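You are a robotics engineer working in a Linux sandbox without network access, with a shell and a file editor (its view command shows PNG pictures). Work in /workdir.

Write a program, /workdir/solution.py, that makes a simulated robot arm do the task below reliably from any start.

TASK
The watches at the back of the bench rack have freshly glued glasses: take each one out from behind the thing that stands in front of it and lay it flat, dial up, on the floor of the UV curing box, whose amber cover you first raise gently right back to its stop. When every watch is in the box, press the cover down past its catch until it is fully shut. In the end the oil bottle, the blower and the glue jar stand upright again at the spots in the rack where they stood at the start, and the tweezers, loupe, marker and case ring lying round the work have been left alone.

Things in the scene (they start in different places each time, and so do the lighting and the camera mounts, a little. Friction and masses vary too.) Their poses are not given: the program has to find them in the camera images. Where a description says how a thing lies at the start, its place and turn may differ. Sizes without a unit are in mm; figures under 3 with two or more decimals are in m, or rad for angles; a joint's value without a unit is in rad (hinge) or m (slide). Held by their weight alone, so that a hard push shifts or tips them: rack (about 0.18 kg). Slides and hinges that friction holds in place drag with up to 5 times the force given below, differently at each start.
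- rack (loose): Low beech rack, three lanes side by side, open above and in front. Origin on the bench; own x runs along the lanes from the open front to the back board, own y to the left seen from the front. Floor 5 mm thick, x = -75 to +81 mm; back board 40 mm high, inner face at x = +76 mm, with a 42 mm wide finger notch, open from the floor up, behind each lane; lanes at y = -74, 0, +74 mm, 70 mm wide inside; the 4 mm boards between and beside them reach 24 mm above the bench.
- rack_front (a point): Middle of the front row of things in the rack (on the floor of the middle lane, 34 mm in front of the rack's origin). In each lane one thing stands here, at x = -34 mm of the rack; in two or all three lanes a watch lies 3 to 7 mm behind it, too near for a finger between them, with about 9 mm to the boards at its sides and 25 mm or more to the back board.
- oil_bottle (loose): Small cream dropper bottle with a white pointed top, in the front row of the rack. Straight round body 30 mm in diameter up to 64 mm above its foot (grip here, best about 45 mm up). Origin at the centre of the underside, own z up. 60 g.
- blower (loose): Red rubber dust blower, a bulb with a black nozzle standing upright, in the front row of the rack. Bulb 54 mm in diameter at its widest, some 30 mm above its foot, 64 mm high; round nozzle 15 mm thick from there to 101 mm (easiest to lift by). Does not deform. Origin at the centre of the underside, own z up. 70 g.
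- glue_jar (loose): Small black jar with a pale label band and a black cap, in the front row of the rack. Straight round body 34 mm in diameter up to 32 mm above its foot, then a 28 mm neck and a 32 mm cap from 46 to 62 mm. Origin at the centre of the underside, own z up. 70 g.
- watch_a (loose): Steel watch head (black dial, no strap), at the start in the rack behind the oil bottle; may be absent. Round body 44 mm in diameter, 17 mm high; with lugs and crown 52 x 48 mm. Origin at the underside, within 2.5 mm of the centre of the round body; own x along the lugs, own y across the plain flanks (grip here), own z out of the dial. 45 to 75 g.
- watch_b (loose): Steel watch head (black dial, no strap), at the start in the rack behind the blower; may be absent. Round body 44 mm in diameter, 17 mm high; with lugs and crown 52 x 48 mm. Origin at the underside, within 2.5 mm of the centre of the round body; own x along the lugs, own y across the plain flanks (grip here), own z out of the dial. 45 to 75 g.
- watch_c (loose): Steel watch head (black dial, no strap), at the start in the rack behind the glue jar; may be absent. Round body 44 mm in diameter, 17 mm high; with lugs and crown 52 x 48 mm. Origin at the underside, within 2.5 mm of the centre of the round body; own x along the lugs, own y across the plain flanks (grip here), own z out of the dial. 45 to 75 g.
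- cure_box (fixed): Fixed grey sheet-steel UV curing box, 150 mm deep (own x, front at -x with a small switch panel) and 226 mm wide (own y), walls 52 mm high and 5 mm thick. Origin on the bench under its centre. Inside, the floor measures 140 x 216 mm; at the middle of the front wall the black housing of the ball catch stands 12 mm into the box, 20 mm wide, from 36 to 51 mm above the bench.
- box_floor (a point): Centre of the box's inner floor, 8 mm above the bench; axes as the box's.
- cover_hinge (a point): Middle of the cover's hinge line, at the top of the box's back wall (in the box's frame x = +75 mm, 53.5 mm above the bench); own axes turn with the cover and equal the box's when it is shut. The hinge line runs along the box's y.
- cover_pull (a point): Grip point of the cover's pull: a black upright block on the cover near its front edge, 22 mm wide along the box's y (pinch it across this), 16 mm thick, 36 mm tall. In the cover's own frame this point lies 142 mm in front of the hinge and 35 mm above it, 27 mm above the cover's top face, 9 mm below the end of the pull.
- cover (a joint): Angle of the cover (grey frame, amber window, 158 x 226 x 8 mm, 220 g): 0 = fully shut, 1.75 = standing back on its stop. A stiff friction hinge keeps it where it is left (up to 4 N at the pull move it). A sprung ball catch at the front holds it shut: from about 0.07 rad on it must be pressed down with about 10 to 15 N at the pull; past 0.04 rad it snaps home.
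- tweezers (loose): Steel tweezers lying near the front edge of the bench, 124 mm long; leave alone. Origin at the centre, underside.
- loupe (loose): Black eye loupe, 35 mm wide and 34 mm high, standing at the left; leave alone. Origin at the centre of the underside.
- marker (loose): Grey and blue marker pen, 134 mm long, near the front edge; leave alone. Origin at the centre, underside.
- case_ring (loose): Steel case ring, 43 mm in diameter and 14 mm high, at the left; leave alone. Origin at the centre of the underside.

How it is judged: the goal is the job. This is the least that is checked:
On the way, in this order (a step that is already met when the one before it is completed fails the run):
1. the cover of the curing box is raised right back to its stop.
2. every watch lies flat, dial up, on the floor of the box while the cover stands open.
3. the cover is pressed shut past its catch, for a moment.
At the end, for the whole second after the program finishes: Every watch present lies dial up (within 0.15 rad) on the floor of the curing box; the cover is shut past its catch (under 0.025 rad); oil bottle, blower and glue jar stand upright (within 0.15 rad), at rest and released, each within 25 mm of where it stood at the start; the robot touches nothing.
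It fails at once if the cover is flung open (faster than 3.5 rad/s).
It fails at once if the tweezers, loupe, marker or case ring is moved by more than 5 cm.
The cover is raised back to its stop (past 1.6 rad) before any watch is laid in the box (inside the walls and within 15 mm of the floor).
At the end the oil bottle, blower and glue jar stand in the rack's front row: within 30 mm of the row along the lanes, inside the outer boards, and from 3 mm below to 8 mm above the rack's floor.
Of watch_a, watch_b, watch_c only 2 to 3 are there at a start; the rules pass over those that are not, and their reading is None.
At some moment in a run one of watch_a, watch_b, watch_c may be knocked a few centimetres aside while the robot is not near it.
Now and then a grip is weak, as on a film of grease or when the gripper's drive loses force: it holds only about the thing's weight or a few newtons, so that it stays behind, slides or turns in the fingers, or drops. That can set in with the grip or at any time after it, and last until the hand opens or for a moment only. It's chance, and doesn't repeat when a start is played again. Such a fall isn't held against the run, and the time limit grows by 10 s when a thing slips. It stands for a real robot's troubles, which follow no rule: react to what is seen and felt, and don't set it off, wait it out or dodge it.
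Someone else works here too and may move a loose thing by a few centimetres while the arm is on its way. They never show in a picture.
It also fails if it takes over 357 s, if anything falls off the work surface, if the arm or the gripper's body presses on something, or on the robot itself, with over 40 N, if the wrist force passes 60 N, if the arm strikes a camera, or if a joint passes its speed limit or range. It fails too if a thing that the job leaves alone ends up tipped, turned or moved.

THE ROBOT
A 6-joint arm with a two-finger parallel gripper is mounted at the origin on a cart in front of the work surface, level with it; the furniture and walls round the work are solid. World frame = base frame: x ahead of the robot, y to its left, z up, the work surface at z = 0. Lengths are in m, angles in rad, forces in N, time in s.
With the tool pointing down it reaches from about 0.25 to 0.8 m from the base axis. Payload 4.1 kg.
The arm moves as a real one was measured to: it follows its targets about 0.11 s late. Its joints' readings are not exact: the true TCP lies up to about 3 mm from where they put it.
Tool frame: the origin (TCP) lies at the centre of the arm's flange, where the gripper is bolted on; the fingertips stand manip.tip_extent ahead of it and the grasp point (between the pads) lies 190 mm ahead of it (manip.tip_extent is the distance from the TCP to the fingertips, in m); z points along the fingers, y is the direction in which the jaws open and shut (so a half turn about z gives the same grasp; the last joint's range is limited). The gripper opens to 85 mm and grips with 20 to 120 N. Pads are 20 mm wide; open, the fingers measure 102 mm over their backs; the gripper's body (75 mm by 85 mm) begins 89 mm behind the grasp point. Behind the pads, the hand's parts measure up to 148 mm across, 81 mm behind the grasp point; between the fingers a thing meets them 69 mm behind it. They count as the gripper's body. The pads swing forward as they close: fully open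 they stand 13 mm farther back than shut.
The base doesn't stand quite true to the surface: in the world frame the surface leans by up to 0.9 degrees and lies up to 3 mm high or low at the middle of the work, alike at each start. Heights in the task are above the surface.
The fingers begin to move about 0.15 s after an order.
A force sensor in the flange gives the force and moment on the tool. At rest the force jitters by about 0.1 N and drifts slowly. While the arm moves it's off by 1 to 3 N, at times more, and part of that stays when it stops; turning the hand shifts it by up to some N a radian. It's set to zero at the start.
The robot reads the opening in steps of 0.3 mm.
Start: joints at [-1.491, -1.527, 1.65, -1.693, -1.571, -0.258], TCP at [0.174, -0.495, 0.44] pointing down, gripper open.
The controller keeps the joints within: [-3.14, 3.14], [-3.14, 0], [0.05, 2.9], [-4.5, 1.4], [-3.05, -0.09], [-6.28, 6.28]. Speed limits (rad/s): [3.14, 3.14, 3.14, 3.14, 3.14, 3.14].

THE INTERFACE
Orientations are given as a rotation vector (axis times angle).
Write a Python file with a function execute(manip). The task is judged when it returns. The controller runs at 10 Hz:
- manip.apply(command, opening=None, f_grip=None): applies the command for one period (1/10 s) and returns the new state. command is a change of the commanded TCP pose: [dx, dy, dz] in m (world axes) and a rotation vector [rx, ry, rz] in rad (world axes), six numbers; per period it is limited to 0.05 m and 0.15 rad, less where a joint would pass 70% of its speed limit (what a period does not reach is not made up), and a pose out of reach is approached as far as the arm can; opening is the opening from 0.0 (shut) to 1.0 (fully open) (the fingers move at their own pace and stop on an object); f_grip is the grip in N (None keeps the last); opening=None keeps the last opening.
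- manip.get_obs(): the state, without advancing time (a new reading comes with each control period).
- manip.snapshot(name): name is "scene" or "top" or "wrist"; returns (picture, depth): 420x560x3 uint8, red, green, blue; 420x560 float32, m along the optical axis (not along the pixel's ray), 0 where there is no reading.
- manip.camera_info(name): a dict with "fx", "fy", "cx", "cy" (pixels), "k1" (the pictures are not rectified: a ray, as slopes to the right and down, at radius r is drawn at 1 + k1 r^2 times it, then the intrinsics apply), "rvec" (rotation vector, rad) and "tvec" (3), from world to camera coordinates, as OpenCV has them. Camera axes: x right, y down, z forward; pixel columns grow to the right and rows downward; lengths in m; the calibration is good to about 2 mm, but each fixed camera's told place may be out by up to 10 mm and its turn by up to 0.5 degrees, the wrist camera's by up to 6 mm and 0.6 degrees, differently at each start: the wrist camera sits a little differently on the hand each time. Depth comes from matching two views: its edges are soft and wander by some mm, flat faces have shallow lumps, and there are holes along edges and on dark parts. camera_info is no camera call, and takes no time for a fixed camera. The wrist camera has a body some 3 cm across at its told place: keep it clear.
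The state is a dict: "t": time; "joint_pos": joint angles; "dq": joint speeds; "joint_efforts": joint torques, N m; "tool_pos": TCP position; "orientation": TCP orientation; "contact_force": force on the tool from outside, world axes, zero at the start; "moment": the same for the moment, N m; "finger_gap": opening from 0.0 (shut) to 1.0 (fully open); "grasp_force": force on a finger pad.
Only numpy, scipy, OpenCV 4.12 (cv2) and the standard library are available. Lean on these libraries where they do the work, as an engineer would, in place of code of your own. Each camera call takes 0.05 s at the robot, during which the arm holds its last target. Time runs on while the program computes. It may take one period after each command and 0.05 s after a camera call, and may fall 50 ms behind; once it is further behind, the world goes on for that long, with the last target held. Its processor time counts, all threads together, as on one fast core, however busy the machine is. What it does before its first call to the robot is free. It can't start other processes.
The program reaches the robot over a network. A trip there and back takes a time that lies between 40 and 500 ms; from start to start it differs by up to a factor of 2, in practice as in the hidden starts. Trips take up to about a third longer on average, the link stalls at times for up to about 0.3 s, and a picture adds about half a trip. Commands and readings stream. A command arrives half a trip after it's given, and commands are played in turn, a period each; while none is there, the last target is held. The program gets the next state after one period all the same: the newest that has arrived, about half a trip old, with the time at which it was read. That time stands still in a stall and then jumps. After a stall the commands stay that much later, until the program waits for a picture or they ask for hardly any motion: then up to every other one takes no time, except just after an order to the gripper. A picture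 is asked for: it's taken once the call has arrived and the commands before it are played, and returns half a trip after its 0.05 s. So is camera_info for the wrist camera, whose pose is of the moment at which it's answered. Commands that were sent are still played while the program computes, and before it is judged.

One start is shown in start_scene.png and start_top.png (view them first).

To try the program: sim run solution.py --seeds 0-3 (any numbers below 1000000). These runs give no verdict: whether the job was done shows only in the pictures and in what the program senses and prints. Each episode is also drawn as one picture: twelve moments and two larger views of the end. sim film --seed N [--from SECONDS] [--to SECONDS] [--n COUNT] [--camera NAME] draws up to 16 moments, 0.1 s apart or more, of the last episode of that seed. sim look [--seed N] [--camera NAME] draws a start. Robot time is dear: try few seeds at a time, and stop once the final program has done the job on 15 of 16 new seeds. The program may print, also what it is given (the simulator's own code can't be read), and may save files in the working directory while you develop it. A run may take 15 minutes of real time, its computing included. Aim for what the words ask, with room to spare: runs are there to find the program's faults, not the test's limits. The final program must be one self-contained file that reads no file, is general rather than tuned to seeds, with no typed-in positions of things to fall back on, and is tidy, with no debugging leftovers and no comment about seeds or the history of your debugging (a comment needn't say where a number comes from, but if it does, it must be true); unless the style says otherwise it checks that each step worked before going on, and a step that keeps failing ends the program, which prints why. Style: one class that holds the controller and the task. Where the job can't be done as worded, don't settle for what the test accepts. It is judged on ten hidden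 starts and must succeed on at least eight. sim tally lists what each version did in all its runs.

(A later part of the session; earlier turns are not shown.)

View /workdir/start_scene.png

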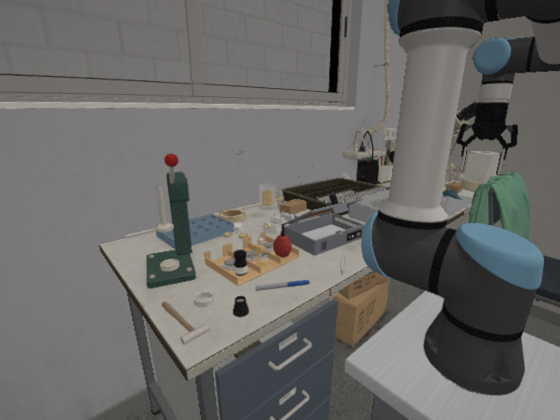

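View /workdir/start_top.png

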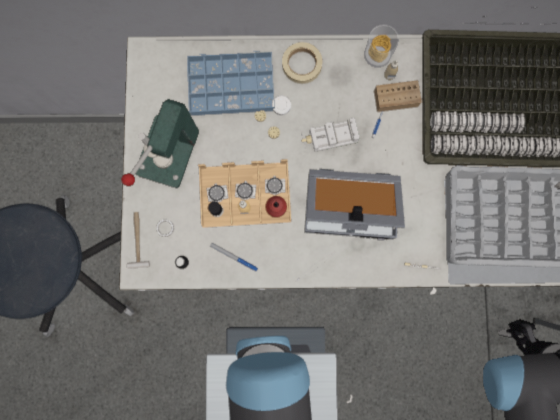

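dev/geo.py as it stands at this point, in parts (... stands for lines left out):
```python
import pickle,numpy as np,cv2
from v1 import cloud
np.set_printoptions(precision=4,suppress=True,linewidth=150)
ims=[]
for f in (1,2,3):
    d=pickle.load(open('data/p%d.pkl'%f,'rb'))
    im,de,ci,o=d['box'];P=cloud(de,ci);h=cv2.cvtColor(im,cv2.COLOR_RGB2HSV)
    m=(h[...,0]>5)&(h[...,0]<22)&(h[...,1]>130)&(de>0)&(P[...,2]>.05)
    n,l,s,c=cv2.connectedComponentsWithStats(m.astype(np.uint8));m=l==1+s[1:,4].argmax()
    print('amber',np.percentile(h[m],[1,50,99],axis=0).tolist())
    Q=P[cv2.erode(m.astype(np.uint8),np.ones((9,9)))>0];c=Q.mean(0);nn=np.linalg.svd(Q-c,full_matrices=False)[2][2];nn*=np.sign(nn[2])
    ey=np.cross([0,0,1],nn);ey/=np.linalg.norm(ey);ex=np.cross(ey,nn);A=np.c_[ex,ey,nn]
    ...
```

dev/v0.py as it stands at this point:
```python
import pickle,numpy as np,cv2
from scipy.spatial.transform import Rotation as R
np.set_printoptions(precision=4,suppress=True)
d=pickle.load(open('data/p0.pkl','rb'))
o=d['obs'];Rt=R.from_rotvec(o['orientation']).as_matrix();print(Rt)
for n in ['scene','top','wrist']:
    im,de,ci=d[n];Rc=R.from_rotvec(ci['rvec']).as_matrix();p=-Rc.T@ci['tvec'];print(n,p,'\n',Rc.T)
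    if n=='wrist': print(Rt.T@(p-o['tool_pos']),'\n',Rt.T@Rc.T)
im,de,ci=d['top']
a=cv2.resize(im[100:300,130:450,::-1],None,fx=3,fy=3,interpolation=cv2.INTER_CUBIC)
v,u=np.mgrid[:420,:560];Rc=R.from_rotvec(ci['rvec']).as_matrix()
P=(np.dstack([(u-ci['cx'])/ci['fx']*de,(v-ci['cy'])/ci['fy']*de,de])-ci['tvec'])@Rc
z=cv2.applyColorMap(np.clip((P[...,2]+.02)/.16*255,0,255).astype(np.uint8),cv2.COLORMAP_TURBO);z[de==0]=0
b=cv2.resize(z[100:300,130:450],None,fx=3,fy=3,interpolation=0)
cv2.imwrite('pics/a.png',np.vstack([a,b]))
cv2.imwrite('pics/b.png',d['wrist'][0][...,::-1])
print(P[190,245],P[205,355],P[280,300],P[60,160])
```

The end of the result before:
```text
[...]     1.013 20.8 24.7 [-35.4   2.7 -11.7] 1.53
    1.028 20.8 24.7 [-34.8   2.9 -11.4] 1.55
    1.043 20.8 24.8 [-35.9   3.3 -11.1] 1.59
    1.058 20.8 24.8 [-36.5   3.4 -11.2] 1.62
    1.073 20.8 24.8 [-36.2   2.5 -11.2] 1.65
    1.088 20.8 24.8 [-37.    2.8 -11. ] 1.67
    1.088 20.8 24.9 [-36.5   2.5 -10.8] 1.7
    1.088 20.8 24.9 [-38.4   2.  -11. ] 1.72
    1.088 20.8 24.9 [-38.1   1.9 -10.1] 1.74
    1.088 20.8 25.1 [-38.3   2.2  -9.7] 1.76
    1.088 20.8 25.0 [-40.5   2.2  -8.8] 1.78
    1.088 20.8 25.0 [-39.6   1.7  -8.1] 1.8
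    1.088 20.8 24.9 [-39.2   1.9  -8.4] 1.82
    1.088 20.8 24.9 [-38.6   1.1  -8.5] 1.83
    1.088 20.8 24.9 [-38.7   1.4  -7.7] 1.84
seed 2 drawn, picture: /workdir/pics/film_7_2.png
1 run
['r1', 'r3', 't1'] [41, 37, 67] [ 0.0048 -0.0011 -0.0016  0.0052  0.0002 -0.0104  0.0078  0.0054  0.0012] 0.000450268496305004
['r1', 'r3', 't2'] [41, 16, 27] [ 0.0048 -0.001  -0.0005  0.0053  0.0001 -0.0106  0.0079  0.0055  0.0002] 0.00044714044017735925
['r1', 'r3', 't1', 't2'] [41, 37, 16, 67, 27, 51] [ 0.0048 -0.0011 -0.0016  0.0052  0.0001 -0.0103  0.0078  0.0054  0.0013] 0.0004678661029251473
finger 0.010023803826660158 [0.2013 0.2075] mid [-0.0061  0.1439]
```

```bash
cd /workdir; cat > solution.py <<'E'
"""Move the watches from the bench rack into the UV curing box and shut its cover.

Positions are in the bench frame: the world frame levelled to the work surface.
The hand's pose is its grasp point, a yaw (the side the wrist camera is on; the
jaws close across it) and a tilt about the jaw axis. Units are m, rad, N and s.
"""
from types import SimpleNamespace

import cv2
import numpy as np
from scipy import ndimage
from scipy.optimize import least_squares
from scipy.spatial.transform import Rotation

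# Hand
GRASP_DEPTH = 0.190             # flange to grasp point
STROKE = 0.085
GRIP = 20.0
UP = np.array([0.0, 0.0, 1.0])

# Height map of the bench
CELL = 0.002
MAP_ORIGIN = np.array([0.28, -0.56])
MAP_SHAPE = (320, 500)

# Rack, front-row things and watches. A profile lists (radius, height) of stacked discs.
RACK_FLOOR = 0.005
THINGS = {
    "oil bottle": SimpleNamespace(radius=0.015, width=0.030, grip=0.045,
                                  profile=[(0.015, 0.070), (0.009, 0.095)]),
    "blower": SimpleNamespace(radius=0.027, width=0.015, grip=0.086,
                              profile=[(0.027, 0.050), (0.020, 0.064), (0.008, 0.101)]),
    "glue jar": SimpleNamespace(radius=0.017, width=0.032, grip=0.052,
                                profile=[(0.017, 0.062)]),
}
WATCH_HEIGHT = 0.017
WATCH_WIDTH = 0.046
WATCH_REACH = 0.030             # centre to the corner of a lug
WATCH_GRIP = 0.0185             # grasp point above the watch's underside
WATCH_OPENING = 0.068
BEZEL_RADIUS = 0.0192

# Curing box; points on the cover are given in its own frame, from the hinge
BOX_FLOOR = 0.008
HINGE_X = 0.075
COVER_STOP = 1.75
PULL = np.array([-0.142, 0.0, 0.035])
PULL_END = np.array([-0.142, 0.0, 0.044])
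PRESS_POINT = np.array([-0.144, -0.042, 0.008])
SLOTS = np.array([[0.0, -0.066], [0.002, 0.0], [0.0, 0.066]])


class WatchCuringJob:
    """Controller and task. A step that keeps failing raises RuntimeError."""

    def __init__(self, manip):
        self.manip = manip
        self.obs = manip.get_obs()
        self.tip = manip.tip_extent - GRASP_DEPTH
        self.tcp = np.array(self.obs["tool_pos"], float)
        self.rot = Rotation.from_rotvec(self.obs["orientation"])
        side = self.rot.apply([1, 0, 0])
        self.yaw, self.tilt = np.arctan2(side[1], side[0]), 0.0
        self.gap = STROKE
        self.load = None
        self.bench_rot, self.bench_z = Rotation.identity(), 0.0

        self.lens = manip.camera_info("wrist")
        self.rays = self.pixel_rays(self.lens)
        rot, pos = self.camera_pose(self.lens)
        self.mount_rot = self.rot.inv() * rot
        self.mount_pos = self.rot.inv().apply(pos - self.tcp)

        self.cells = MAP_ORIGIN + CELL * np.moveaxis(np.indices(MAP_SHAPE), 0, -1)
        self.heights = np.full(MAP_SHAPE, np.nan, np.float32)
        self.fixtures = np.zeros(MAP_SHAPE, np.float32)
        self.rack_xy = self.rack_yaw = None
        self.hinge = self.box_yaw = self.cover = None
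        self.homes, self.things = {}, {}

    def say(self, text):
        print(f"[{self.obs['t']:5.1f} s] {text}")

    # ------------------------------------------------------------------ geometry

    @staticmethod
    def turn(xy, angle):
        """Plane vectors turned by an angle."""
        c, s = np.cos(angle), np.sin(angle)
        return np.asarray(xy) @ np.array([[c, s], [-s, c]])

    @staticmethod
    def distance(a, b):
        """Distance seen from above."""
        return np.linalg.norm(np.asarray(a)[..., :2] - np.asarray(b)[..., :2], axis=-1)

    @staticmethod
    def fit_plane(points):
        """Centre and upward normal of the plane through most of the points."""
        for _ in range(3):
            centre = points.mean(0)
            normal = np.linalg.eigh(np.cov(points.T))[1][:, 0]
            error = np.abs((points - centre) @ normal)
            points = points[error <= 3 * np.median(error)]
        return centre, normal * np.sign(normal[2])

    @staticmethod
    def rectangle(xy):
        """Centre of a rectangle lying across the robot's view, and the yaw of its short side."""
        corners = cv2.boxPoints(cv2.minAreaRect((xy * 1000).astype(np.float32))) / 1000
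        short = min(corners[1] - corners[0], corners[2] - corners[1], key=np.linalg.norm)
        return corners.mean(0).astype(float), float(np.arctan(short[1] / short[0]))

    @staticmethod
    def largest_blob(mask, what):
        count, labels, stats, _ = cv2.connectedComponentsWithStats(mask.astype(np.uint8))
        if count < 2 or stats[1:, cv2.CC_STAT_AREA].max() < 300:
            raise RuntimeError(f"cannot see {what}")
        return labels == 1 + stats[1:, cv2.CC_STAT_AREA].argmax()

    @staticmethod
    def disc(radius):
        size = 2 * int(round(radius / CELL)) + 1
        return cv2.getStructuringElement(cv2.MORPH_ELLIPSE, (size, size))

    @staticmethod
    def cell_of(xy):
        index = np.rint((np.asarray(xy)[..., :2] - MAP_ORIGIN) / CELL).astype(int)
        return np.clip(index[..., 0], 0, MAP_SHAPE[0] - 1), np.clip(index[..., 1], 0, MAP_SHAPE[1] - 1)

    def in_box_frame(self, xy):
        return self.turn(np.asarray(xy)[..., :2] - self.hinge[:2], -self.box_yaw) + [HINGE_X, 0]

    def from_box_frame(self, xy):
        return self.hinge[:2] + self.turn(np.asarray(xy) - [HINGE_X, 0], self.box_yaw)

    def on_cover(self, point, angle):
        return self.hinge + Rotation.from_euler("ZY", [self.box_yaw, angle]).apply(point)

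    # ------------------------------------------------------------------ motion

    @property
    def pos(self):
        """Commanded grasp point."""
        return self.to_bench(self.tcp + self.rot.apply(GRASP_DEPTH * UP))

    @property
    def force(self):
        return np.array(self.obs["contact_force"], float)

    @property
    def felt_gap(self):
        return self.obs["finger_gap"] * STROKE

    def to_bench(self, world):
        return self.bench_rot.inv().apply(world - self.bench_z * UP)

    def step(self, pos, yaw, tilt):
        """Command a hand pose for one period."""
        rot = self.bench_rot * Rotation.from_euler("ZYX", [yaw, tilt, np.pi])
        tcp = self.bench_rot.apply(pos) + self.bench_z * UP - rot.apply(GRASP_DEPTH * UP)
        self.obs = self.manip.apply(np.r_[tcp - self.tcp, (rot * self.rot.inv()).as_rotvec()])
        self.tcp, self.rot, self.yaw, self.tilt = tcp, rot, yaw, tilt

    def hold(self, periods):
        for _ in range(periods):
            self.obs = self.manip.apply(np.zeros(6))

    def settle(self):
        """Wait until the readings show the arm at rest."""
        self.hold(2)
        for _ in range(14):
            error = np.linalg.norm(self.obs["tool_pos"] - self.tcp)
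            if error < 0.003 and np.abs(self.obs["dq"]).max() < 0.008:
                return
            self.hold(1)

    def lost_load(self):
        return self.load is not None and self.felt_gap < self.load.gap - 0.008

    def move(self, pos, yaw=None, tilt=0.0, speed=0.2, limit=25.0):
        """Smooth straight move. Gives up, returning False, on a collision or a lost load."""
        start = np.r_[self.pos, self.yaw, self.tilt]
        change = np.r_[pos, self.yaw if yaw is None else yaw, tilt] - start
        duration = max(np.linalg.norm(change[:3]) / speed, abs(change[3]) / 1.0, abs(change[4]) / 0.6)
        if duration < 0.003:
            return True
        rest = self.force
        for phase in np.linspace(0, np.pi, int(10 * duration) + 4)[1:]:
            pose = start + change * (1 - np.cos(phase)) / 2
            self.step(pose[:3], *pose[3:])
            if self.lost_load():
                return False
            if np.linalg.norm(self.force - rest) > limit:
                self.say("unexpected contact")
                self.yield_to_contact(change[:3])
                return False
        return True

    def yield_to_contact(self, heading):
        """Take the target back to a little short of where the hand really is."""
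        goal = self.pos + self.obs["tool_pos"] - self.tcp
        goal -= 0.003 * heading / (np.linalg.norm(heading) + 1e-9)
        for pos in np.linspace(self.pos, goal, int(np.linalg.norm(goal - self.pos) / 0.025) + 2)[1:]:
            self.step(pos, self.yaw, self.tilt)
        self.settle()

    def rise(self, height):
        self.move(np.r_[self.pos[:2], max(height, self.pos[2])], tilt=self.tilt, limit=np.inf)

    def lower_to_touch(self, lowest, rate=0.001):
        """Creep down until something is felt or the lowest height is reached."""
        self.settle()
        rest, pos = self.force, self.pos
        while pos[2] > lowest and not self.lost_load():
            pos[2] = max(lowest, pos[2] - rate)
            self.step(pos, self.yaw, self.tilt)
            if self.force[2] - rest[2] > 4.0:
                self.step(pos + (self.obs["tool_pos"] - self.tcp)[2] * UP, self.yaw, self.tilt)
                break
        self.hold(2)

    def set_gap(self, gap, wait=True, grip=GRIP):
        """Order a finger gap and wait until the fingers have reached it or hold something."""
        self.obs = self.manip.apply(np.zeros(6), opening=gap / STROKE, f_grip=grip)
        closing, self.gap = gap < self.gap, gap
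        for _ in range(22 if wait else 0):
            before = self.felt_gap
            self.hold(1)
            gripping = closing and self.obs["grasp_force"] > 0.5 * grip and abs(self.felt_gap - before) < 0.0005
            if gripping or abs(self.felt_gap - gap) < 0.002:
                break

    # ------------------------------------------------------------------ clearance

    def underside(self, gap, load=None, margin=0.0):
        """Points (x, y, z from the grasp point) on the underside of the hand and its load."""
        half = gap / 2
        tip = self.tip - 0.057 + np.sqrt(0.057 ** 2 - (half - 0.005) ** 2)
        x, y = np.mgrid[-0.06:0.124:0.004, -0.096:0.097:0.004]
        z = np.full(x.shape, np.inf)
        blocks = [(0.012, half, half + 0.009, -tip),            # half length, from and to |y|, height
                  (0.016, half, half + 0.020, 0.030 - tip),
                  (0.022, half, half + 0.034, 0.055 - tip),
                  (0.022, 0.0, 0.078, 0.064),
                  (0.042, 0.0, 0.048, 0.085)]
        for length, inner, outer, height in blocks:
            z[(abs(x) <= length + margin) & (abs(y) >= inner - margin) & (abs(y) <= outer + margin)
              & (z > height)] = height
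        z[(abs(x - 0.084) <= 0.026 + margin) & (abs(y + 0.010) <= 0.026 + margin)] = 0.145     # camera
        if load is not None:
            z[np.hypot(x, y) <= load.radius + margin] = -load.grip
        solid = np.isfinite(z)
        return np.c_[x[solid], y[solid], z[solid]]

    def obstacles(self, things=None):
        """Height map of the fixtures, all that was seen and the named front-row things."""
        heights = np.fmax(self.heights, self.fixtures)
        for name in self.things if things is None else things:
            foot = self.things[name]
            away = self.distance(self.cells, foot)
            for radius, height in THINGS[name].profile:
                heights[(away <= radius) & (heights < foot[2] + height)] = foot[2] + height
        return cv2.dilate(heights, np.ones((3, 3)))

    def lowest(self, obstacles, shape, xy, yaw):
        """How low the grasp point can go at each of the given places and yaws."""
        xy, yaw = np.atleast_2d(xy), np.atleast_1d(yaw)[:, None]
        c, s = np.cos(yaw), np.sin(yaw)
        offsets = np.dstack([c * shape[:, 0] - s * shape[:, 1], s * shape[:, 0] + c * shape[:, 1]])
        return (obstacles[self.cell_of(xy[:, None] + offsets)] - shape[:, 2]).max(1)

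    def lowest_along(self, obstacles, shape, corners, yaws):
        """How low the grasp point can stay along a chain of straight moves."""
        height = 0.0
        for i in range(len(corners) - 1):
            count = 2 + int(self.distance(corners[i], corners[i + 1]) / 0.008 + abs(yaws[i + 1] - yaws[i]) / 0.15)
            height = max(height, self.lowest(obstacles, shape, np.linspace(corners[i], corners[i + 1], count),
                                             np.linspace(yaws[i], yaws[i + 1], count)).max())
        return height

    def nearest_yaw(self, yaw):
        options = [y for y in yaw + 2 * np.pi * np.arange(-2, 3) if abs(y) < 3.6]
        return min(options, key=lambda y: abs(y - self.yaw))

    def travel(self, goal, yaw):
        """Take the empty hand over everything in the way to the goal, or to just above it."""
        obstacles, shape = self.obstacles(), self.underside(self.gap, margin=0.006)
        height = self.lowest_along(obstacles, shape, [self.pos[:2], goal[:2]], [self.yaw, yaw]) + 0.012
        end = max(goal[2], self.lowest(obstacles, shape, goal[:2], yaw)[0] + 0.012)
        self.rise(height)
        if not (self.move(np.r_[goal[:2], max(height, end)], yaw, speed=0.25) and self.move(np.r_[goal[:2], end])):
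            raise RuntimeError("the hand ran into something on its way")

    def plan_carry(self, goal, yaw, margin):
        """The lowest way, straight or round one corner, to take the load to the goal."""
        obstacles, shape = self.obstacles(), self.underside(self.gap, self.load, margin)
        start = self.pos[:2]
        across = self.turn(goal - start, np.pi / 2) / (self.distance(goal, start) + 1e-9)
        routes = [([start, goal], [self.yaw, yaw])]
        for share in (0.0, 0.5, 1.0):
            for side in (-0.08, -0.04, 0.04, 0.08):
                corner = start + share * (goal - start) + side * across
                if corner[0] > 0.40:
                    routes.append(([start, corner, goal], [self.yaw, self.yaw + share * (yaw - self.yaw), yaw]))
        heights = np.array([self.lowest_along(obstacles, shape, *route) for route in routes])
        lengths = np.array([self.distance(c[1:], c[:-1]).sum() for c, _ in routes])
        best = np.argmin(heights + 0.15 * lengths)
        return heights[best], list(zip(*routes[best]))[1:]

    # ------------------------------------------------------------------ cameras

    @staticmethod
    def camera_pose(info):
        rot = Rotation.from_rotvec(info["rvec"]).inv()
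        return rot, -rot.apply(info["tvec"])

    @staticmethod
    def pixel_rays(info):
        v, u = np.mgrid[:420, :560]
        x, y = (u - info["cx"]) / info["fx"], (v - info["cy"]) / info["fy"]
        scale = 1.0
        for _ in range(4):
            scale = 1 / (1 + info["k1"] * (x * x + y * y) * scale ** 2)
        return np.dstack([x * scale, y * scale, np.ones_like(x)]).astype(np.float32)

    def snapshot(self):
        """A wrist picture with the pose of the flange, which is at rest."""
        for _ in range(4):
            self.hold(4)
            image, depth = self.manip.snapshot("wrist")
            self.obs = self.manip.get_obs()
            if np.abs(self.obs["dq"]).max() < 0.015:
                break
        shot = SimpleNamespace(image=image, depth=cv2.medianBlur(depth, 3), tcp=np.array(self.obs["tool_pos"]),
                               rot=Rotation.from_rotvec(self.obs["orientation"]))
        self.tcp, self.rot = shot.tcp, shot.rot
        return shot

    def in_hand_frame(self, shot):
        return ((self.rays * shot.depth[..., None]) @ self.mount_rot.as_matrix().T.astype(np.float32)
                + self.mount_pos.astype(np.float32))

    def develop(self, shot):
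        """Turn a snapshot into a view: colours and points, without the hand and smeared edges."""
        local = self.in_hand_frame(shot)
        hand = (shot.depth > 0) & (local[..., 2] < 0.22) & (abs(local[..., 0]) < 0.035) & (abs(local[..., 1]) < 0.085)
        jump = cv2.morphologyEx(shot.depth, cv2.MORPH_GRADIENT, np.ones((3, 3)))
        ok = (shot.depth > 0) & (jump < 0.012) & (cv2.dilate(hand.astype(np.uint8), np.ones((9, 9))) == 0)
        rot, pos = self.bench_rot.inv() * shot.rot, self.to_bench(shot.tcp)
        points = local @ rot.as_matrix().T.astype(np.float32) + pos.astype(np.float32)
        return SimpleNamespace(points=points, ok=ok, hsv=cv2.cvtColor(shot.image, cv2.COLOR_RGB2HSV),
                               grey=cv2.cvtColor(shot.image, cv2.COLOR_RGB2GRAY),
                               rot=rot * self.mount_rot, pos=pos + rot.apply(self.mount_pos))

    def observe(self, shot=None):
        """Look from where the hand is; bring the height map and the things' places up to date."""
        view = self.develop(shot or self.snapshot())
        z = view.points[..., 2]
        bench = z[view.ok & (abs(z) < 0.003) & (view.hsv[..., 1] < 45)]
        if len(bench) > 8000:
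            offset = float(np.median(bench))
            self.bench_z += offset
            view.points[..., 2] -= offset
            view.pos[2] -= offset
        # Thin things such as the tweezers show better in the picture than in the depth.
        edges = cv2.morphologyEx(cv2.blur(view.grey, (3, 3)), cv2.MORPH_GRADIENT, np.ones((3, 3))) > 22
        z = np.where(edges & (abs(z) < 0.004), 0.004, z)
        seen = self.rasterise(view.points[view.ok], z[view.ok])
        self.heights = np.where(np.isnan(seen), self.heights, seen)
        view.things = self.find_things(view) if self.hinge is not None else {}
        self.things.update(view.things)
        for name, foot in self.things.items():
            away = self.distance(self.cells, foot) - THINGS[name].radius
            self.heights[(away < 0.002) | ((away < 0.012) & (self.heights > 0.032))] = foot[2]
        return view

    def rasterise(self, points, values):
        """The largest value among the points in each map cell; NaN where there are none."""
        grid = np.full(MAP_SHAPE, -np.inf, np.float32)
        np.maximum.at(grid, self.cell_of(points), values.astype(np.float32))
        grid[np.isinf(grid)] = np.nan
        grid[[0, -1]] = grid[:, [0, -1]] = np.nan
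        return grid

    def look_at(self, xy, yaw, height=0.13, offset=0.06):
        """Look down on a place, with the hand standing aside by the offset."""
        self.travel(np.r_[xy[:2] - self.turn([offset, -0.01], yaw), height], yaw)
        return self.observe()

    def rectify(self, view, centre, normal, half, pitch):
        """The picture on a square patch of a plane, and the patch's points."""
        axes = Rotation.align_vectors([normal], [UP])[0].as_matrix()[:, :2]
        grid = centre + np.moveaxis(np.mgrid[-half:half + 1, -half:half + 1], 0, -1) * pitch @ axes.T
        local = (grid - view.pos) @ view.rot.as_matrix()
        slopes = local[..., :2] / local[..., 2:]
        slopes *= 1 + self.lens["k1"] * (slopes ** 2).sum(-1, keepdims=True)
        pixels = slopes * [self.lens["fx"], self.lens["fy"]] + [self.lens["cx"], self.lens["cy"]]
        patch = cv2.remap(view.grey, pixels.astype(np.float32), None, cv2.INTER_LINEAR,
                          borderMode=cv2.BORDER_REPLICATE)
        return patch.astype(np.float32), grid

    def calibrate(self, shots):
        """Find the wrist camera's true mount and the bench plane from views of one spot."""
        sift, pivot = cv2.SIFT_create(600, contrastThreshold=0.02), GRASP_DEPTH * UP
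        features, descriptors, benches = [], [], []
        for shot in shots:
            view, local = self.develop(shot), self.in_hand_frame(shot)
            keys, described = sift.detectAndCompute(view.grey, view.ok.astype(np.uint8))
            pixels = np.float32([[key.pt] for key in keys])
            features.append(cv2.remap(local, pixels, None, cv2.INTER_LINEAR)[:, 0])
            descriptors.append(described)
            benches.append(local[view.ok & (abs(view.points[..., 2]) < 0.015) & (view.hsv[..., 1] < 45)][::200])

        def to_world(x, i, local):
            return shots[i].tcp + shots[i].rot.apply(Rotation.from_rotvec(x[3:6]).apply(local - pivot) + pivot + x[:3])

        guess, pairs = np.zeros(9), []
        for i in range(len(shots)):
            for j in range(i):
                matches = cv2.BFMatcher(crossCheck=True).match(descriptors[i], descriptors[j])
                a, b = features[i][[m.queryIdx for m in matches]], features[j][[m.trainIdx for m in matches]]
                close = np.linalg.norm(to_world(guess, i, a) - to_world(guess, j, b), axis=1) < 0.025
                pairs.append((i, j, a[close], b[close]))

        def mismatch(x):
            return np.vstack([to_world(x, i, a) - to_world(x, j, b) for i, j, a, b in pairs])

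        def residuals(x):
            bench = np.vstack([to_world(x, i, points) for i, points in enumerate(benches)])
            return np.r_[mismatch(x).ravel(), bench[:, 2] - bench[:, :2] @ x[6:8] - x[8]]

        x = least_squares(residuals, guess, loss="soft_l1", f_scale=0.001).x
        x = least_squares(residuals, x, loss="cauchy", f_scale=0.001).x
        agreeing = int((np.linalg.norm(mismatch(x), axis=1) < 0.002).sum())
        if agreeing < 20 or np.linalg.norm(x[:3]) > 0.015:
            return False
        fix = Rotation.from_rotvec(x[3:6])
        self.mount_rot, self.mount_pos = fix * self.mount_rot, fix.apply(self.mount_pos - pivot) + pivot + x[:3]
        self.bench_rot, self.bench_z = Rotation.from_rotvec([x[7], -x[6], 0]), x[8]
        self.say(f"wrist camera corrected by {np.round(x[:3] * 1000, 1)} mm on {agreeing} features")
        return True

    # ------------------------------------------------------------------ recognition

    @staticmethod
    def warm(hsv, saturation):
        """Pixels of the colour of beech wood or, if well saturated, of amber."""
        return (hsv[..., 0] >= 8) & (hsv[..., 0] <= 27) & (hsv[..., 1] > saturation)

    def survey(self):
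        """From the top camera: the rack and the cover's window roughly, and what stands tall."""
        image, depth = self.manip.snapshot("top")
        info = self.manip.camera_info("top")
        rot, pos = self.camera_pose(info)
        points = (self.pixel_rays(info) * cv2.medianBlur(depth, 3)[..., None]) @ rot.as_matrix().T + pos
        hsv, z = cv2.cvtColor(image, cv2.COLOR_RGB2HSV), points[..., 2]
        ok = (depth > 0) & (z < 0.5) & (z > -0.03) & (self.distance(points, [0, 0]) < 0.85)
        window = points[self.largest_blob(ok & self.warm(hsv, 100) & (z > 0.045), "the cover")].mean(0)
        wood = cv2.morphologyEx((ok & self.warm(hsv, 55) & (z < 0.035)).astype(np.uint8), cv2.MORPH_CLOSE, np.ones((3, 3)))
        self.rack_xy, self.rack_yaw = self.rectangle(points[self.largest_blob(wood, "the rack") & ok][:, :2])
        tall = np.nan_to_num(self.rasterise(points[ok], z[ok]))
        self.heights = np.where(tall > 0.03, tall, np.nan).astype(np.float32)
        self.fixtures = cv2.dilate(np.where(tall > 0.13, tall, 0).astype(np.float32), self.disc(0.014))
        return window

    def find_rack(self, views):
        wood = np.zeros(MAP_SHAPE, np.uint8)
        for view in views:
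            wood[self.cell_of(view.points[view.ok & self.warm(view.hsv, 55) & (view.points[..., 2] < 0.03)])] = 1
        wood = cv2.morphologyEx(cv2.morphologyEx(wood, cv2.MORPH_CLOSE, self.disc(0.002)), cv2.MORPH_OPEN, self.disc(0.002))
        self.rack_xy, self.rack_yaw = self.rectangle(self.cells[self.largest_blob(wood, "the rack")])

    def find_window(self, view):
        """The pixels of the amber window, its centre and its normal."""
        window = self.largest_blob(view.ok & self.warm(view.hsv, 105) & (view.points[..., 2] > 0.05), "the cover")
        inner = cv2.erode(window.astype(np.uint8), np.ones((7, 7))) > 0
        return (window, *self.fit_plane(view.points[inner][::5].astype(float)))

    def find_box(self, view):
        """The hinge and the cover's angle, from the window's plane and outline and the pull."""
        window, centre, normal = self.find_window(view)
        rays = view.rot.apply(self.rays[window])
        outline = view.pos + rays * (((centre - view.pos) @ normal) / (rays @ normal))[:, None]
        self.box_yaw = self.rectangle(outline[:, :2])[1]
        self.cover = np.arctan2(self.turn(normal[:2], -self.box_yaw)[0], normal[2])
        frame = Rotation.from_euler("ZY", [self.box_yaw, self.cover])
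        local = frame.inv().apply(view.points[view.ok] - centre)
        end = local[(abs(local[:, 0] + 0.063) < 0.025) & (abs(local[:, 1]) < 0.035) & (abs(local[:, 2] - 0.039) < 0.005)]
        if len(end) < 40:
            return False
        middle = np.r_[np.percentile(end[:, :2], [5, 95], axis=0).mean(0), np.percentile(end[:, 2], 70)]
        self.hinge = centre + frame.apply(middle - PULL_END)
        return abs(self.hinge[2] - 0.0535) < 0.005

    def draw_box(self):
        """Put the box, with the cover at its present angle, among the fixtures."""
        x, y = np.moveaxis(self.in_box_frame(self.cells), -1, 0)
        y = abs(y)
        region = (x > -0.105) & (x < 0.165) & (y < 0.130)
        self.fixtures[region] = 0.0
        self.fixtures[(abs(x) < 0.075) & (y < 0.113)] = 0.053
        self.fixtures[(abs(x) < 0.070) & (y < 0.108) & ~((x < -0.058) & (y < 0.010))] = BOX_FLOOR
        parts = [np.mgrid[-0.158:0.004:0.0015, -0.113:0.114:0.0015, 0:0.009:0.004],      # plate
                 np.mgrid[-0.158:-0.150:0.002, -0.032:0.033:0.0015, -0.02:0:0.0015],     # tongue of the catch
                 np.mgrid[-0.150:-0.133:0.0015, -0.012:0.013:0.0015, 0.008:0.045:0.0015]]  # pull
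        points = self.on_cover(np.vstack([part.reshape(3, -1).T for part in parts]), self.cover)
        self.fixtures = np.fmax(self.fixtures, self.rasterise(points, points[:, 2]))
        self.heights[region & (self.heights > 0.045)] = np.nan

    def measure_cover(self, view):
        """Update the cover's angle from the points of its plate, seen flat or edge on."""
        points = view.points[view.ok]
        x, y = self.in_box_frame(points).T
        x, z = HINGE_X - x, points[:, 2] - self.hinge[2]
        radius = np.hypot(x, z)
        plate = (radius > 0.07) & (radius < 0.16) & (abs(y) > 0.035) & (abs(y) < 0.11) & (z > 0.002)
        angles = np.arctan2(z, x)[plate] - 0.006 / radius[plate]
        counts, edges = np.histogram(angles, np.arange(-0.1, 1.9, 0.02))
        peak = edges[np.convolve(counts, np.ones(3), "same").argmax()] + 0.01
        angles = angles[abs(angles - peak) < 0.05]
        if len(angles) < 100:
            raise RuntimeError("cannot see the cover")
        self.cover = float(np.median(angles))
        self.draw_box()

    def find_things(self, view):
        """Where the front-row things that are in full view stand, by name."""
        tall = view.ok & (view.points[..., 2] > 0.046)
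        points, hsv = view.points[tall], view.hsv[tall]
        mask = np.zeros(MAP_SHAPE, np.uint8)
        mask[self.cell_of(points)] = 1
        count, labels, stats, _ = cv2.connectedComponentsWithStats(cv2.dilate(mask, self.disc(0.004)))
        labels, found = labels[self.cell_of(points)], {}
        for label in range(1, count):
            if not 0.02 < stats[label, 2:4].max() * CELL < 0.075:
                continue
            blob, colour = points[labels == label], hsv[labels == label]
            if len(blob) < 150 or self.distance(blob.mean(0), self.rack_xy) > 0.26:
                continue
            top = np.percentile(blob[:, 2], 98)
            if np.mean(((colour[:, 0] < 7) | (colour[:, 0] > 170)) & (colour[:, 1] > 100)) > 0.3 and top > 0.075:
                name = "blower"
            elif np.mean(colour[:, 2] < 110) > 0.7 and 0.057 < top < 0.075:
                name = "glue jar"
            elif np.mean(self.warm(colour, 55)) > 0.15 and 0.075 < top < 0.105:
                name = "oil bottle"
            else:
                continue
            crown = blob[blob[:, 2] > top - (0.005 if name == "glue jar" else 0.018), :2]
            xy = np.percentile(crown, [3, 97], axis=0).mean(0)
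            if (abs(self.in_box_frame(xy)) > [0.09, 0.113]).any() and self.in_full_view(view, np.r_[xy, top]):
                found[name] = np.r_[xy, self.level_under(xy)]
        return found

    def in_full_view(self, view, point):
        """Whether a point lies clear of the picture's border and of the fingers."""
        local = view.rot.inv().apply(point - view.pos)
        right, down = local[:2] / local[2]
        return abs(right) < 0.58 and -0.42 < down < (0.36 if abs(right + 0.06) < 0.1 else 0.07)

    def level_under(self, xy):
        x, y = self.turn(xy[:2] - self.rack_xy, -self.rack_yaw)
        return RACK_FLOOR if abs(x) < 0.080 and abs(y) < 0.113 else 0.0

    def watch_outline(self, offsets, yaw, grow=0.0):
        x, y = np.moveaxis(self.turn(offsets, -yaw), -1, 0)
        return (np.hypot(x, y) < 0.022 + grow) | ((abs(x) < 0.026 + grow) & (abs(y) < 0.016 + grow))

    def find_watches(self, view):
        """The watches in view that show their dial: centre of the underside, yaw of the lugs, tilt."""
        z = view.points[..., 2]
        steel = view.ok & (z > 0.012) & (z < 0.085) & (view.hsv[..., 1] < 70)
        tops = self.rasterise(view.points[steel], z[steel])
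        solid = cv2.morphologyEx(np.isfinite(tops).astype(np.uint8), cv2.MORPH_CLOSE, self.disc(0.002))
        inset = cv2.distanceTransform(solid, cv2.DIST_L2, 5) * CELL
        peaks = (inset == cv2.dilate(inset, self.disc(0.012))) & (inset > 0.013) & (inset < 0.034)
        points, watches = view.points[view.ok].astype(float), []
        for xy in self.cells[peaks]:
            if self.distance(xy, self.rack_xy) < 0.5 and all(self.distance(xy, w.pos) > 0.025 for w in watches):
                watch = self.fit_watch(view, points[(abs(points[:, :2] - xy) < 0.05).all(1)], xy)
                if watch and all(self.distance(watch.pos, w.pos) > 0.025 for w in watches):
                    watches.append(watch)
        return watches

    def fit_watch(self, view, points, xy):
        """Fit the dark bezel ring, then the lugs, near a place; None if no watch lies there."""
        pitch, turns = 0.0005, np.linspace(0, 2 * np.pi, 48, endpoint=False)
        radius = np.hypot(*np.mgrid[-46:47, -46:47]) * pitch
        ring = np.exp(-((radius - BEZEL_RADIUS) / 0.0012) ** 2)
        rim = np.exp(-((radius - BEZEL_RADIUS) / 0.0025) ** 2)
        kernel = (rim / rim.sum() - ring / ring.sum()).astype(np.float32)
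        for _ in range(2):
            face = points[self.distance(points, xy) < 0.013]
            if len(face) < 60:
                return None
            centre, normal = self.fit_plane(face)
            if normal[2] < 0.6:
                return None
            patch, grid = self.rectify(view, centre, normal, 76, pitch)
            patch = np.log(patch + 10)
            response = cv2.matchTemplate(patch, kernel, cv2.TM_CCORR)
            row, col = np.add(np.unravel_index(response.argmax(), response.shape), 46)
            top = grid[row, col]
            xy = top[:2]
        inside, on, outside = (ndimage.map_coordinates(patch, [row + r / pitch * np.cos(turns), col + r / pitch * np.sin(turns)], order=1)
                               for r in BEZEL_RADIUS + np.array([-0.003, 0.0, 0.0025]))
        contrast = np.percentile(np.minimum(inside, outside) - on, 35)
        if contrast < 0.08:
            return None
        away, drop = self.distance(points, top), (top - points) @ normal
        band = (away > 0.023) & (away < 0.030)
        offsets, raised = points[band, :2] - xy, np.where((drop[band] < 0.012) & (drop[band] > 0), 1, -1)
        yaws = np.arange(0, np.pi, 0.05)
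        scores = [raised[self.watch_outline(offsets, yaw, 0.001)].mean() for yaw in yaws]
        yaw = yaws[ndimage.gaussian_filter1d(np.nan_to_num(scores), 1.5, mode="wrap").argmax()]
        return SimpleNamespace(pos=top - WATCH_HEIGHT * normal, yaw=yaw, tilt=np.arccos(normal[2]), contrast=contrast)

    def is_laid(self, watch):
        return bool((abs(self.in_box_frame(watch.pos)) < [0.06, 0.098]).all()
                    and abs(watch.pos[2] - BOX_FLOOR) < 0.004 and watch.tilt < 0.12)

    # ------------------------------------------------------------------ the cover

    def swing_cover(self):
        """Grip the pull and raise the cover as far as the wrist can follow in one go."""
        stages = int(np.ceil((COVER_STOP - self.cover) / 0.76))
        sweep = (COVER_STOP - self.cover) / stages
        tilt = max(0.1 - sweep, -0.66) if stages == 1 else -0.4
        angle, yaw = self.cover, self.box_yaw
        pull = self.on_cover(PULL, angle)
        backward = Rotation.from_euler("ZY", [yaw, tilt]).apply(UP)
        self.set_gap(0.05, wait=False)
        if self.move(pull + 0.06 * backward, yaw, tilt) and self.move(pull, yaw, tilt, speed=0.08, limit=12):
            self.settle()
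            rest = self.force
            self.set_gap(0.0)
            if abs(self.felt_gap - 0.022) < 0.005:
                self.follow_hinge(angle, angle + sweep, rest)
            self.set_gap(0.05)
        self.move(self.pos + 0.06 * Rotation.from_euler("ZY", [yaw, self.tilt]).apply(UP), tilt=self.tilt, limit=np.inf)

    def follow_hinge(self, angle, goal, rest):
        """Lead the gripped pull round the hinge, giving way to forces across its path."""
        lag = angle - self.tilt
        give = np.zeros(3)
        rate = 0.0
        while angle < goal and self.felt_gap > 0.012:
            rate = min(rate + 0.004, 0.025, 0.004 + 0.15 * (goal - angle))
            angle = min(goal, angle + rate)
            frame = Rotation.from_euler("ZY", [self.box_yaw, self.tilt + lag])
            force = frame.inv().apply(self.force - rest)
            outward = PULL / np.linalg.norm(PULL)
            give += 1.0e-5 * (force @ outward) * outward + [0, 3e-5 * force[1], 0]
            self.step(self.on_cover(PULL + give, angle), self.box_yaw, angle - lag)
            if np.linalg.norm(force) > 42:
                self.say("the cover resists")
                break
        self.hold(3)

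    def open_cover(self):
        for _ in range(7):
            if self.cover > COVER_STOP - 0.04:
                return self.say(f"cover stands open at {self.cover:.2f} rad")
            self.swing_cover()
            self.measure_cover(self.develop(self.snapshot()))
        raise RuntimeError(f"cannot raise the cover beyond {self.cover:.2f} rad")

    def press_cover(self):
        """Lead the cover down with the shut fingertips on its frame and press it home."""
        def hand_at(angle):
            return self.on_cover(PRESS_POINT, angle) + np.r_[self.turn([0.010, 0], self.box_yaw), self.tip]

        angle = self.cover + 0.11
        self.set_gap(0.0, wait=False)
        self.travel(hand_at(angle) + 0.03 * UP, self.box_yaw)
        if self.move(hand_at(angle), speed=0.08, limit=12):
            self.settle()
            rest, rate, pressed = self.force, 0.0, 0.0
            while angle > -0.035 and pressed < (42 if angle > 0 else 27):
                rate = min(rate + 0.005, 0.04, max(0.0025, 0.07 * (angle + 0.02)))
                angle -= rate
                self.step(hand_at(angle), self.yaw, 0.0)
                pressed = np.linalg.norm(self.force - rest)
            self.hold(3)
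        self.move(hand_at(max(angle, 0.0) + 0.1), limit=np.inf)
        self.set_gap(STROKE, wait=False)
        self.rise(self.pos[2] + 0.06)

    def shut_cover(self):
        for _ in range(4):
            self.press_cover()
            self.move(np.r_[self.from_box_frame([-0.03, 0]), max(self.pos[2], 0.2)])
            view = self.develop(self.snapshot())
            self.measure_cover(view)
            if self.cover < 0.1:
                self.cover = np.arccos(self.find_window(view)[2][2])
            if self.cover < 0.018:
                return self.say(f"cover is shut ({self.cover:.3f} rad)")
        raise RuntimeError(f"the cover stays open at {self.cover:.2f} rad")

    # ------------------------------------------------------------------ picking and placing

    def best_yaw(self, places, shape):
        """The hand yaw, with the jaws along the lanes, that has most room at the given grasp points."""
        obstacles, places = self.obstacles(), np.atleast_2d(places)

        def cost(yaw):
            blocked = self.lowest(obstacles, shape, places[:, :2], np.full(len(places), yaw)) - places[:, 2]
            return max(blocked.max(), 0.0) + 0.001 * abs(yaw - self.yaw)

        return min((self.nearest_yaw(self.rack_yaw + side * np.pi / 2) for side in (-1, 1)), key=cost)

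    def camera_yaw(self, places):
        """The yaw along the rack's row that keeps the camera clear at the given grasp points."""
        shape = self.underside(STROKE, margin=0.008)
        return self.best_yaw(places, shape[shape[:, 2] > 0.1])

    def load_top(self):
        """How far from the flange the top of the thing between the fingers is."""
        shot = self.snapshot()
        x, y, z = self.in_hand_frame(shot)[shot.depth > 0].T
        z = z[(abs(x) < 0.008) & (abs(y) < min(0.008, self.felt_gap / 2 - 0.003)) & (z > 0.13)]
        return np.percentile(z, 15) if len(z) > 20 else np.nan

    def grip(self, point, load):
        """Go down to a grasp point and close on the load; False if it is not there."""
        if self.move(point, speed=0.08, limit=10):
            self.set_gap(0.0)
            if abs(self.felt_gap - load.width) < 0.009:
                load.gap = self.gap = self.felt_gap
                load.top = self.load_top()
                self.load = load
                return True
            self.say(f"fingers closed to {self.felt_gap * 1000:.0f} mm")
        return False

    def still_held(self):
        """Whether the load sits in the fingers as it did when it was gripped."""
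        slid = self.load_top() - self.load.top
        self.say(f"slid {slid * 1000:.1f} gap {self.felt_gap * 1000:.1f} grip {self.obs['grasp_force']:.1f}")
        return not self.lost_load() and not slid > 0.0035

    def release(self, opening, clear):
        """Let go and lift the fingers to a clear height."""
        self.load = None
        self.set_gap(opening)
        self.rise(clear)

    def parking_spot(self, name, watch, yaw):
        """A free spot of bench that the thing can reach low down, out of the way of the watch."""
        thing, foot = THINGS[name], self.things[name]
        obstacles = self.obstacles([other for other in self.things if other != name])
        taken = ~(abs(self.heights) < 0.0028) | (self.obstacles() > 0.0045)
        specks = np.isnan(self.heights) & (ndimage.uniform_filter(np.isnan(self.heights).astype(float), 5) < 0.3)
        room = cv2.distanceTransform((~taken | specks).astype(np.uint8), cv2.DIST_L2, 5) * CELL - thing.radius
        inland = cv2.distanceTransform((~(self.heights < -0.01)).astype(np.uint8), cv2.DIST_L2, 5) * CELL
        free = (room > 0.006) & (inland > thing.radius + 0.015) & (self.distance(self.cells, watch) > 0.115)
        spots, room = self.cells[::3, ::3][free[::3, ::3]], room[::3, ::3][free[::3, ::3]]
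        costs = self.distance(spots, foot) + 4 * np.maximum(0.014 - room, 0)
        load = SimpleNamespace(radius=thing.radius, grip=thing.grip)
        carrying, releasing = self.underside(thing.width, load), self.underside(thing.width + 0.024, margin=0.006)
        best = None
        for i in np.argsort(costs)[:160:2]:
            if self.lowest(obstacles, releasing, spots[i], yaw)[0] < thing.grip - 0.004:
                cost = costs[i] + 3 * self.lowest_along(obstacles, carrying, [foot[:2], spots[i]], [yaw, yaw])
                if best is None or cost < best[0]:
                    best = cost, np.r_[spots[i], 0.0]
        if best is None:
            raise RuntimeError(f"no free spot for the {name}")
        return best[1]

    def locate_thing(self, name, yaw):
        """Look at a front-row thing from above, from higher up if it is not where it was."""
        for height in (0.13, 0.24):
            for _ in range(2):
                expected = self.things[name]
                if name not in self.look_at(expected, yaw, height).things:
                    break
                if self.distance(self.things[name], expected) < 0.02:
                    return self.things[name]
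        raise RuntimeError(f"cannot find the {name} standing upright")

    def carry_thing(self, name, goal, yaw):
        """One try at taking a front-row thing to a goal, barely off the ground."""
        thing, foot = THINGS[name], self.things[name]
        opening, clear = thing.width + 0.024, foot[2] + thing.profile[-1][1] + self.tip + 0.01
        self.set_gap(opening, wait=False)
        self.travel(np.r_[foot[:2], clear], yaw)
        load = SimpleNamespace(radius=thing.radius, grip=thing.grip, width=thing.width)
        if self.grip(foot + thing.grip * UP, load):
            del self.things[name]
            self.heights[self.distance(self.cells, foot) < thing.radius + 0.008] = foot[2]
            height, route = self.plan_carry(goal[:2], yaw, 0.0)
            height = max(height + 0.004, foot[2] + thing.grip + 0.007)
            self.say(f"{name}: carry {np.round(foot, 3)} to {np.round(goal, 3)} at {(height - thing.grip) * 1000:.0f} mm via {len(route)}")
            level = foot[2]
            if self.move(np.r_[foot[:2], height], speed=0.06) and self.still_held():
                if all(self.move(np.r_[xy, height], turn, speed=0.1, limit=10) for xy, turn in route):
                    level = goal[2]
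            if self.move(np.r_[self.pos[:2], min(self.pos[2], level + thing.grip + 0.010)], speed=0.05, limit=6):
                self.lower_to_touch(level + thing.grip - 0.0005)
            self.things[name] = np.r_[self.pos[:2], level]
        self.release(opening, clear)

    def put_thing(self, name, goal, located=False):
        """Bring a front-row thing to a goal and see that it stands there."""
        lift = THINGS[name].grip * UP
        for _ in range(5):
            yaw = self.camera_yaw([self.things[name] + lift, goal + lift])
            if not located:
                self.locate_thing(name, yaw)
            located = False
            miss = self.distance(self.things[name], goal)
            if miss < 0.008:
                return self.say(f"{name} stands {miss * 1000:.0f} mm from its goal")
            self.carry_thing(name, goal, yaw)
        raise RuntimeError(f"cannot move the {name}")

    def plan_watch_grasp(self, watch):
        """The best hand yaw and grasp point for a watch, and the things that are in the way of it."""
        self.heights[self.watch_outline(self.cells - watch.pos[:2], watch.yaw, 0.004)] = 0.0
        shape = self.underside(WATCH_OPENING, margin=0.001)
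        point = watch.pos + WATCH_GRIP * UP
        options = [(self.nearest_yaw(watch.yaw + quarter * np.pi / 2 + twist), 0.006 * (quarter % 2) + 0.012 * abs(twist))
                   for quarter in range(4) for twist in (0, -0.15, 0.15, -0.3, 0.3, -0.45, 0.45)]
        yaws, penalties = np.array(options).T
        needed = self.lowest(self.obstacles([]), shape, np.tile(point[:2], (len(yaws), 1)), yaws)
        best = np.argmin(2 * np.maximum(needed - point[2], 0) + penalties + 0.001 * abs(yaws - self.yaw))
        if needed[best] > point[2] + 0.009:
            raise RuntimeError("no room for the fingers round a watch")
        point[2] = max(point[2], needed[best] - 0.002)
        wide = self.underside(WATCH_OPENING, margin=0.004)
        bare = self.lowest(self.obstacles([]), wide, point[:2], yaws[best])[0]
        in_way = [name for name in self.things
                  if self.lowest(self.obstacles([name]), wide, point[:2], yaws[best])[0] > max(bare, point[2]) + 0.001]
        return yaws[best], point, in_way

    def free_slot(self):
        """A place on the box's floor for the held watch, and the hand's yaw there."""
        obstacles = self.obstacles()
        grid = np.mgrid[-0.03:0.031:0.006, -0.078:0.079:0.006].reshape(2, -1).T
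        spots = self.from_box_frame(grid)
        shape = self.underside(self.load.width + 0.014, self.load, margin=0.002)
        nominal = np.linalg.norm(grid[:, None] - SLOTS, axis=2).min(1) - 0.05 * self.distance(spots, self.rack_xy)
        best = None
        for quarter in range(4):
            yaw = self.nearest_yaw(self.box_yaw + quarter * np.pi / 2)
            fits = self.lowest(obstacles, shape, spots, np.full(len(spots), yaw)) < BOX_FLOOR + self.load.grip + 0.005
            costs = np.where(fits, nominal + 0.01 * abs(yaw - self.yaw), np.inf)
            if best is None or costs.min() < best[0]:
                best = costs.min(), spots[costs.argmin()], yaw
        if np.isinf(best[0]):
            raise RuntimeError("no room for a watch in the box")
        return best[1:]

    def carry_watch_to(self, xy, yaw):
        height, route = self.plan_carry(xy, yaw, 0.004)
        height = max(height + 0.006, self.pos[2])
        self.say(f"watch carry at {(height - self.load.grip) * 1000:.0f} mm via {len(route)}")
        return (self.move(np.r_[self.pos[:2], height], speed=0.12)
                and all(self.move(np.r_[corner, height], turn, speed=0.18) for corner, turn in route))

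    def carry_watch(self, watch, point):
        """One try at taking a watch from under the hand to the floor of the box."""
        load = SimpleNamespace(radius=WATCH_REACH, grip=point[2] - watch.pos[2], width=WATCH_WIDTH)
        if self.grip(point, load):
            if self.move(point + 0.008 * UP, speed=0.06) and self.still_held():
                slot, yaw = self.free_slot()
                if self.carry_watch_to(slot, yaw) and self.move(np.r_[slot, BOX_FLOOR + load.grip + 0.008], speed=0.06, limit=6):
                    self.lower_to_touch(BOX_FLOOR + load.grip - 0.0005)
            elif not self.lost_load():
                self.lower_to_touch(point[2])
            if self.lost_load():
                self.say("the watch slipped")
        self.release(min(WATCH_OPENING, self.felt_gap + 0.014), self.pos[2] + 0.03)

    def fetch_watch(self, xy):
        """Clear the way to the watch near a place and lay it in the box; False if there is none."""
        for _ in range(8):
            yaw = self.camera_yaw(np.r_[xy[:2], WATCH_GRIP])
            waiting = [w for w in self.find_watches(self.look_at(xy, yaw))
                       if not self.is_laid(w) and self.distance(w.pos, xy) < 0.06]
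            if not waiting:
                return False
            watch = min(waiting, key=lambda w: self.distance(w.pos, xy))
            xy = watch.pos
            yaw, point, in_way = self.plan_watch_grasp(watch)
            self.say(f"watch at {np.round(watch.pos, 4)} yaw {watch.yaw:.2f} tilt {watch.tilt:.2f} grasp {yaw:.2f} z {point[2]:.4f} {in_way}")
            if in_way:
                name = in_way[0]
                yaw = self.camera_yaw(self.things[name] + THINGS[name].grip * UP)
                self.carry_thing(name, self.parking_spot(name, xy, yaw), yaw)
                continue
            self.set_gap(WATCH_OPENING, wait=False)
            self.travel(point + 0.04 * UP, yaw)
            if any(self.distance(w.pos, xy) < 0.004 for w in self.find_watches(self.develop(self.snapshot()))):
                self.carry_watch(watch, point)
                return True
            self.say("the watch has moved")
        raise RuntimeError("cannot get at a watch")

    def inspect_box(self):
        centre = self.from_box_frame([0, 0])
        yaw = self.camera_yaw(np.r_[centre, 0.19])
        self.set_gap(STROKE, wait=False)
        return self.find_watches(self.look_at(centre, yaw, 0.21, 0.03))

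    def inspect_rack(self):
        self.set_gap(STROKE, wait=False)
        return self.look_at(self.rack_xy, self.camera_yaw(np.r_[self.rack_xy, 0.19]), 0.21, 0.015)

    def restore_things(self):
        for name, home in self.homes.items():
            if self.distance(self.things[name], home) > 0.012:
                self.put_thing(name, home)

    # ------------------------------------------------------------------ the job

    def get_bearings(self):
        """Calibrate and find everything; returns the places of the watches."""
        window = self.survey()
        xy, yaw = self.rack_xy, self.rack_yaw
        self.travel(np.r_[xy, 0.25], yaw - np.pi / 2)
        shots = []
        for side in (1, -1):
            for turn, tilt in ((-side, 0.0), (0, -0.4), (side, 0.0)):
                self.move(np.r_[xy + [0.12 * tilt, 0], 0.21], yaw + turn * np.pi / 2, tilt)
                shots.append(self.snapshot())
            if self.calibrate(shots):
                break
            xy = xy + [0.03, 0]
        else:
            raise RuntimeError("cannot calibrate the wrist camera")
        for offset in (0.02, 0.05, -0.01):
            if self.find_box(self.look_at(window, 0.0, 0.24, offset)):
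                break
        else:
            raise RuntimeError("cannot make out the curing box")
        self.draw_box()
        self.find_rack([self.develop(shot) for shot in shots])
        watches = []
        for shot in shots:
            view = self.observe(shot)
            watches += [w for w in self.find_watches(view) if self.level_under(w.pos) > 0
                        and all(self.distance(w.pos, other.pos) > 0.036 for other in watches)]
        self.homes = dict(self.things)
        if len(self.homes) < len(THINGS) or not watches:
            raise RuntimeError("cannot make out what is in the rack")
        self.say(f"{len(watches)} watches in the rack, cover at {self.cover:.2f} rad")
        self.say(f"hinge {np.round(self.hinge, 4)} yaw {self.box_yaw:.3f} rack {np.round(self.rack_xy, 3)} {self.rack_yaw:.3f}")
        return [w.pos for w in watches]

    def load_box(self, places):
        count = len(places)
        places.sort(key=lambda xy: self.distance(xy, self.hinge))
        for _ in range(10):
            if places:
                if not self.fetch_watch(places.pop(0)):
                    continue
            seen = self.inspect_box()
            laid = sum(self.is_laid(w) for w in seen)
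            self.say(f"{laid} of {count} watches lie in the box " + str([(np.round(self.in_box_frame(w.pos), 3), round(w.pos[2], 4), round(w.tilt, 2)) for w in seen]))
            if laid + len(places) < count:
                seen += self.find_watches(self.inspect_rack())
                places = []
                for watch in seen:
                    if not self.is_laid(watch) and all(self.distance(watch.pos, xy) > 0.025 for xy in places):
                        places.append(watch.pos)
                if not places:
                    raise RuntimeError("a watch is nowhere to be seen dial up")
                continue
            self.restore_things()
            if laid >= count:
                return
        raise RuntimeError("cannot get all the watches into the box")

    def run(self):
        places = self.get_bearings()
        self.open_cover()
        self.load_box(places)
        self.shut_cover()
        for _ in range(3):
            standing = self.inspect_rack().things
            astray = [name for name, home in self.homes.items()
                      if name not in standing or self.distance(standing[name], home) > 0.012]
            for name in astray:
                self.put_thing(name, self.homes[name])
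            if not astray:
                break
        self.say("job done")


def execute(manip):
    job = WatchCuringJob(manip)
    try:
        job.run()
    except RuntimeError as error:
        job.say(f"stopped: {error}")
E
cat > dev/off.py <<'E'
import pickle,sys,time,numpy as np,cv2
sys.path.insert(0,'/workdir');import solution as S
from types import SimpleNamespace as NS
from scipy.spatial.transform import Rotation as R
np.set_printoptions(precision=4,suppress=True,linewidth=170)
for f in (1,2,3,4,5):
    d=pickle.load(open('data/p%d.pkl'%f,'rb'))
    class M:
        tip_extent=.2085
        def get_obs(s):return d['r1'][3]
        def camera_info(s,n):return d['r1' if n=='wrist' else n][2]
        def snapshot(s,n):return d[n][:2]
    j=S.WatchCuringJob(M());print('---',f,j.survey(),j.rack_xy,j.rack_yaw)
    sh=lambda k:NS(image=d[k][0],depth=cv2.medianBlur(d[k][1],3),tcp=d[k][3]['tool_pos'],rot=R.from_rotvec(d[k][3]['orientation']))
    shots=[sh(k) for k in (('r3','t1','r1') if 't1' in d else ('r3','r2','r1','rackhi'))]
    t=time.process_time();print(j.calibrate(shots),time.process_time()-t)
    if 't1' not in d: j.bench_z+=0
    t=time.process_time();v=j.observe(sh('box'));print('obs t',time.process_time()-t);print(j.find_box(v),j.hinge,j.box_yaw,j.cover);j.measure_cover(v);print(j.cover)
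    j.find_rack([j.develop(s) for s in shots]);print(j.rack_xy,j.rack_yaw)
    for s in shots:
        v=j.observe(s);t=time.process_time();W=j.find_watches(v);t=time.process_time()-t
        print({k:j.turn(p[:2]-j.rack_xy,-j.rack_yaw) for k,p in sorted(v.things.items())},round(t,2))
        for w in sorted(W,key=lambda w:w.pos[1]):print('    ',j.turn(w.pos[:2]-j.rack_xy,-j.rack_yaw),w.pos[2].round(4),round(w.yaw-j.rack_yaw,2),round(w.tilt,3),round(w.contrast,2))
    O=j.obstacles();im=cv2.applyColorMap(np.clip(np.sqrt(np.maximum(O,0)/.2)*255,0,255).astype(np.uint8),cv2.COLORMAP_TURBO);im[np.isnan(j.heights)&(O<.005)]=0
    for w in W:
        t=time.process_time();g=j.plan_watch_grasp(w);print(g,time.process_time()-t)
        for n in g[2]:
            t=time.process_time();p=j.parking_spot(n,w.pos,g[0]);print('park',j.turn(p[:2]-j.rack_xy,-j.rack_yaw),time.process_time()-t);i,k=j.cell_of(p);cv2.circle(im,(int(k),int(i)),int(S.THINGS[n].radius/.002),(255,255,255))
    cv2.imwrite('pics/m%d.png'%f,cv2.resize(im[::-1,::-1],None,fx=1.6,fy=1.6,interpolation=0))
cv2.imwrite('pics/a.png',np.vstack([np.hstack([cv2.imread('pics/m%d.png'%f) for f in r]) for r in ((1,2),(3,4))]))
E
python3 dev/off.py
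```

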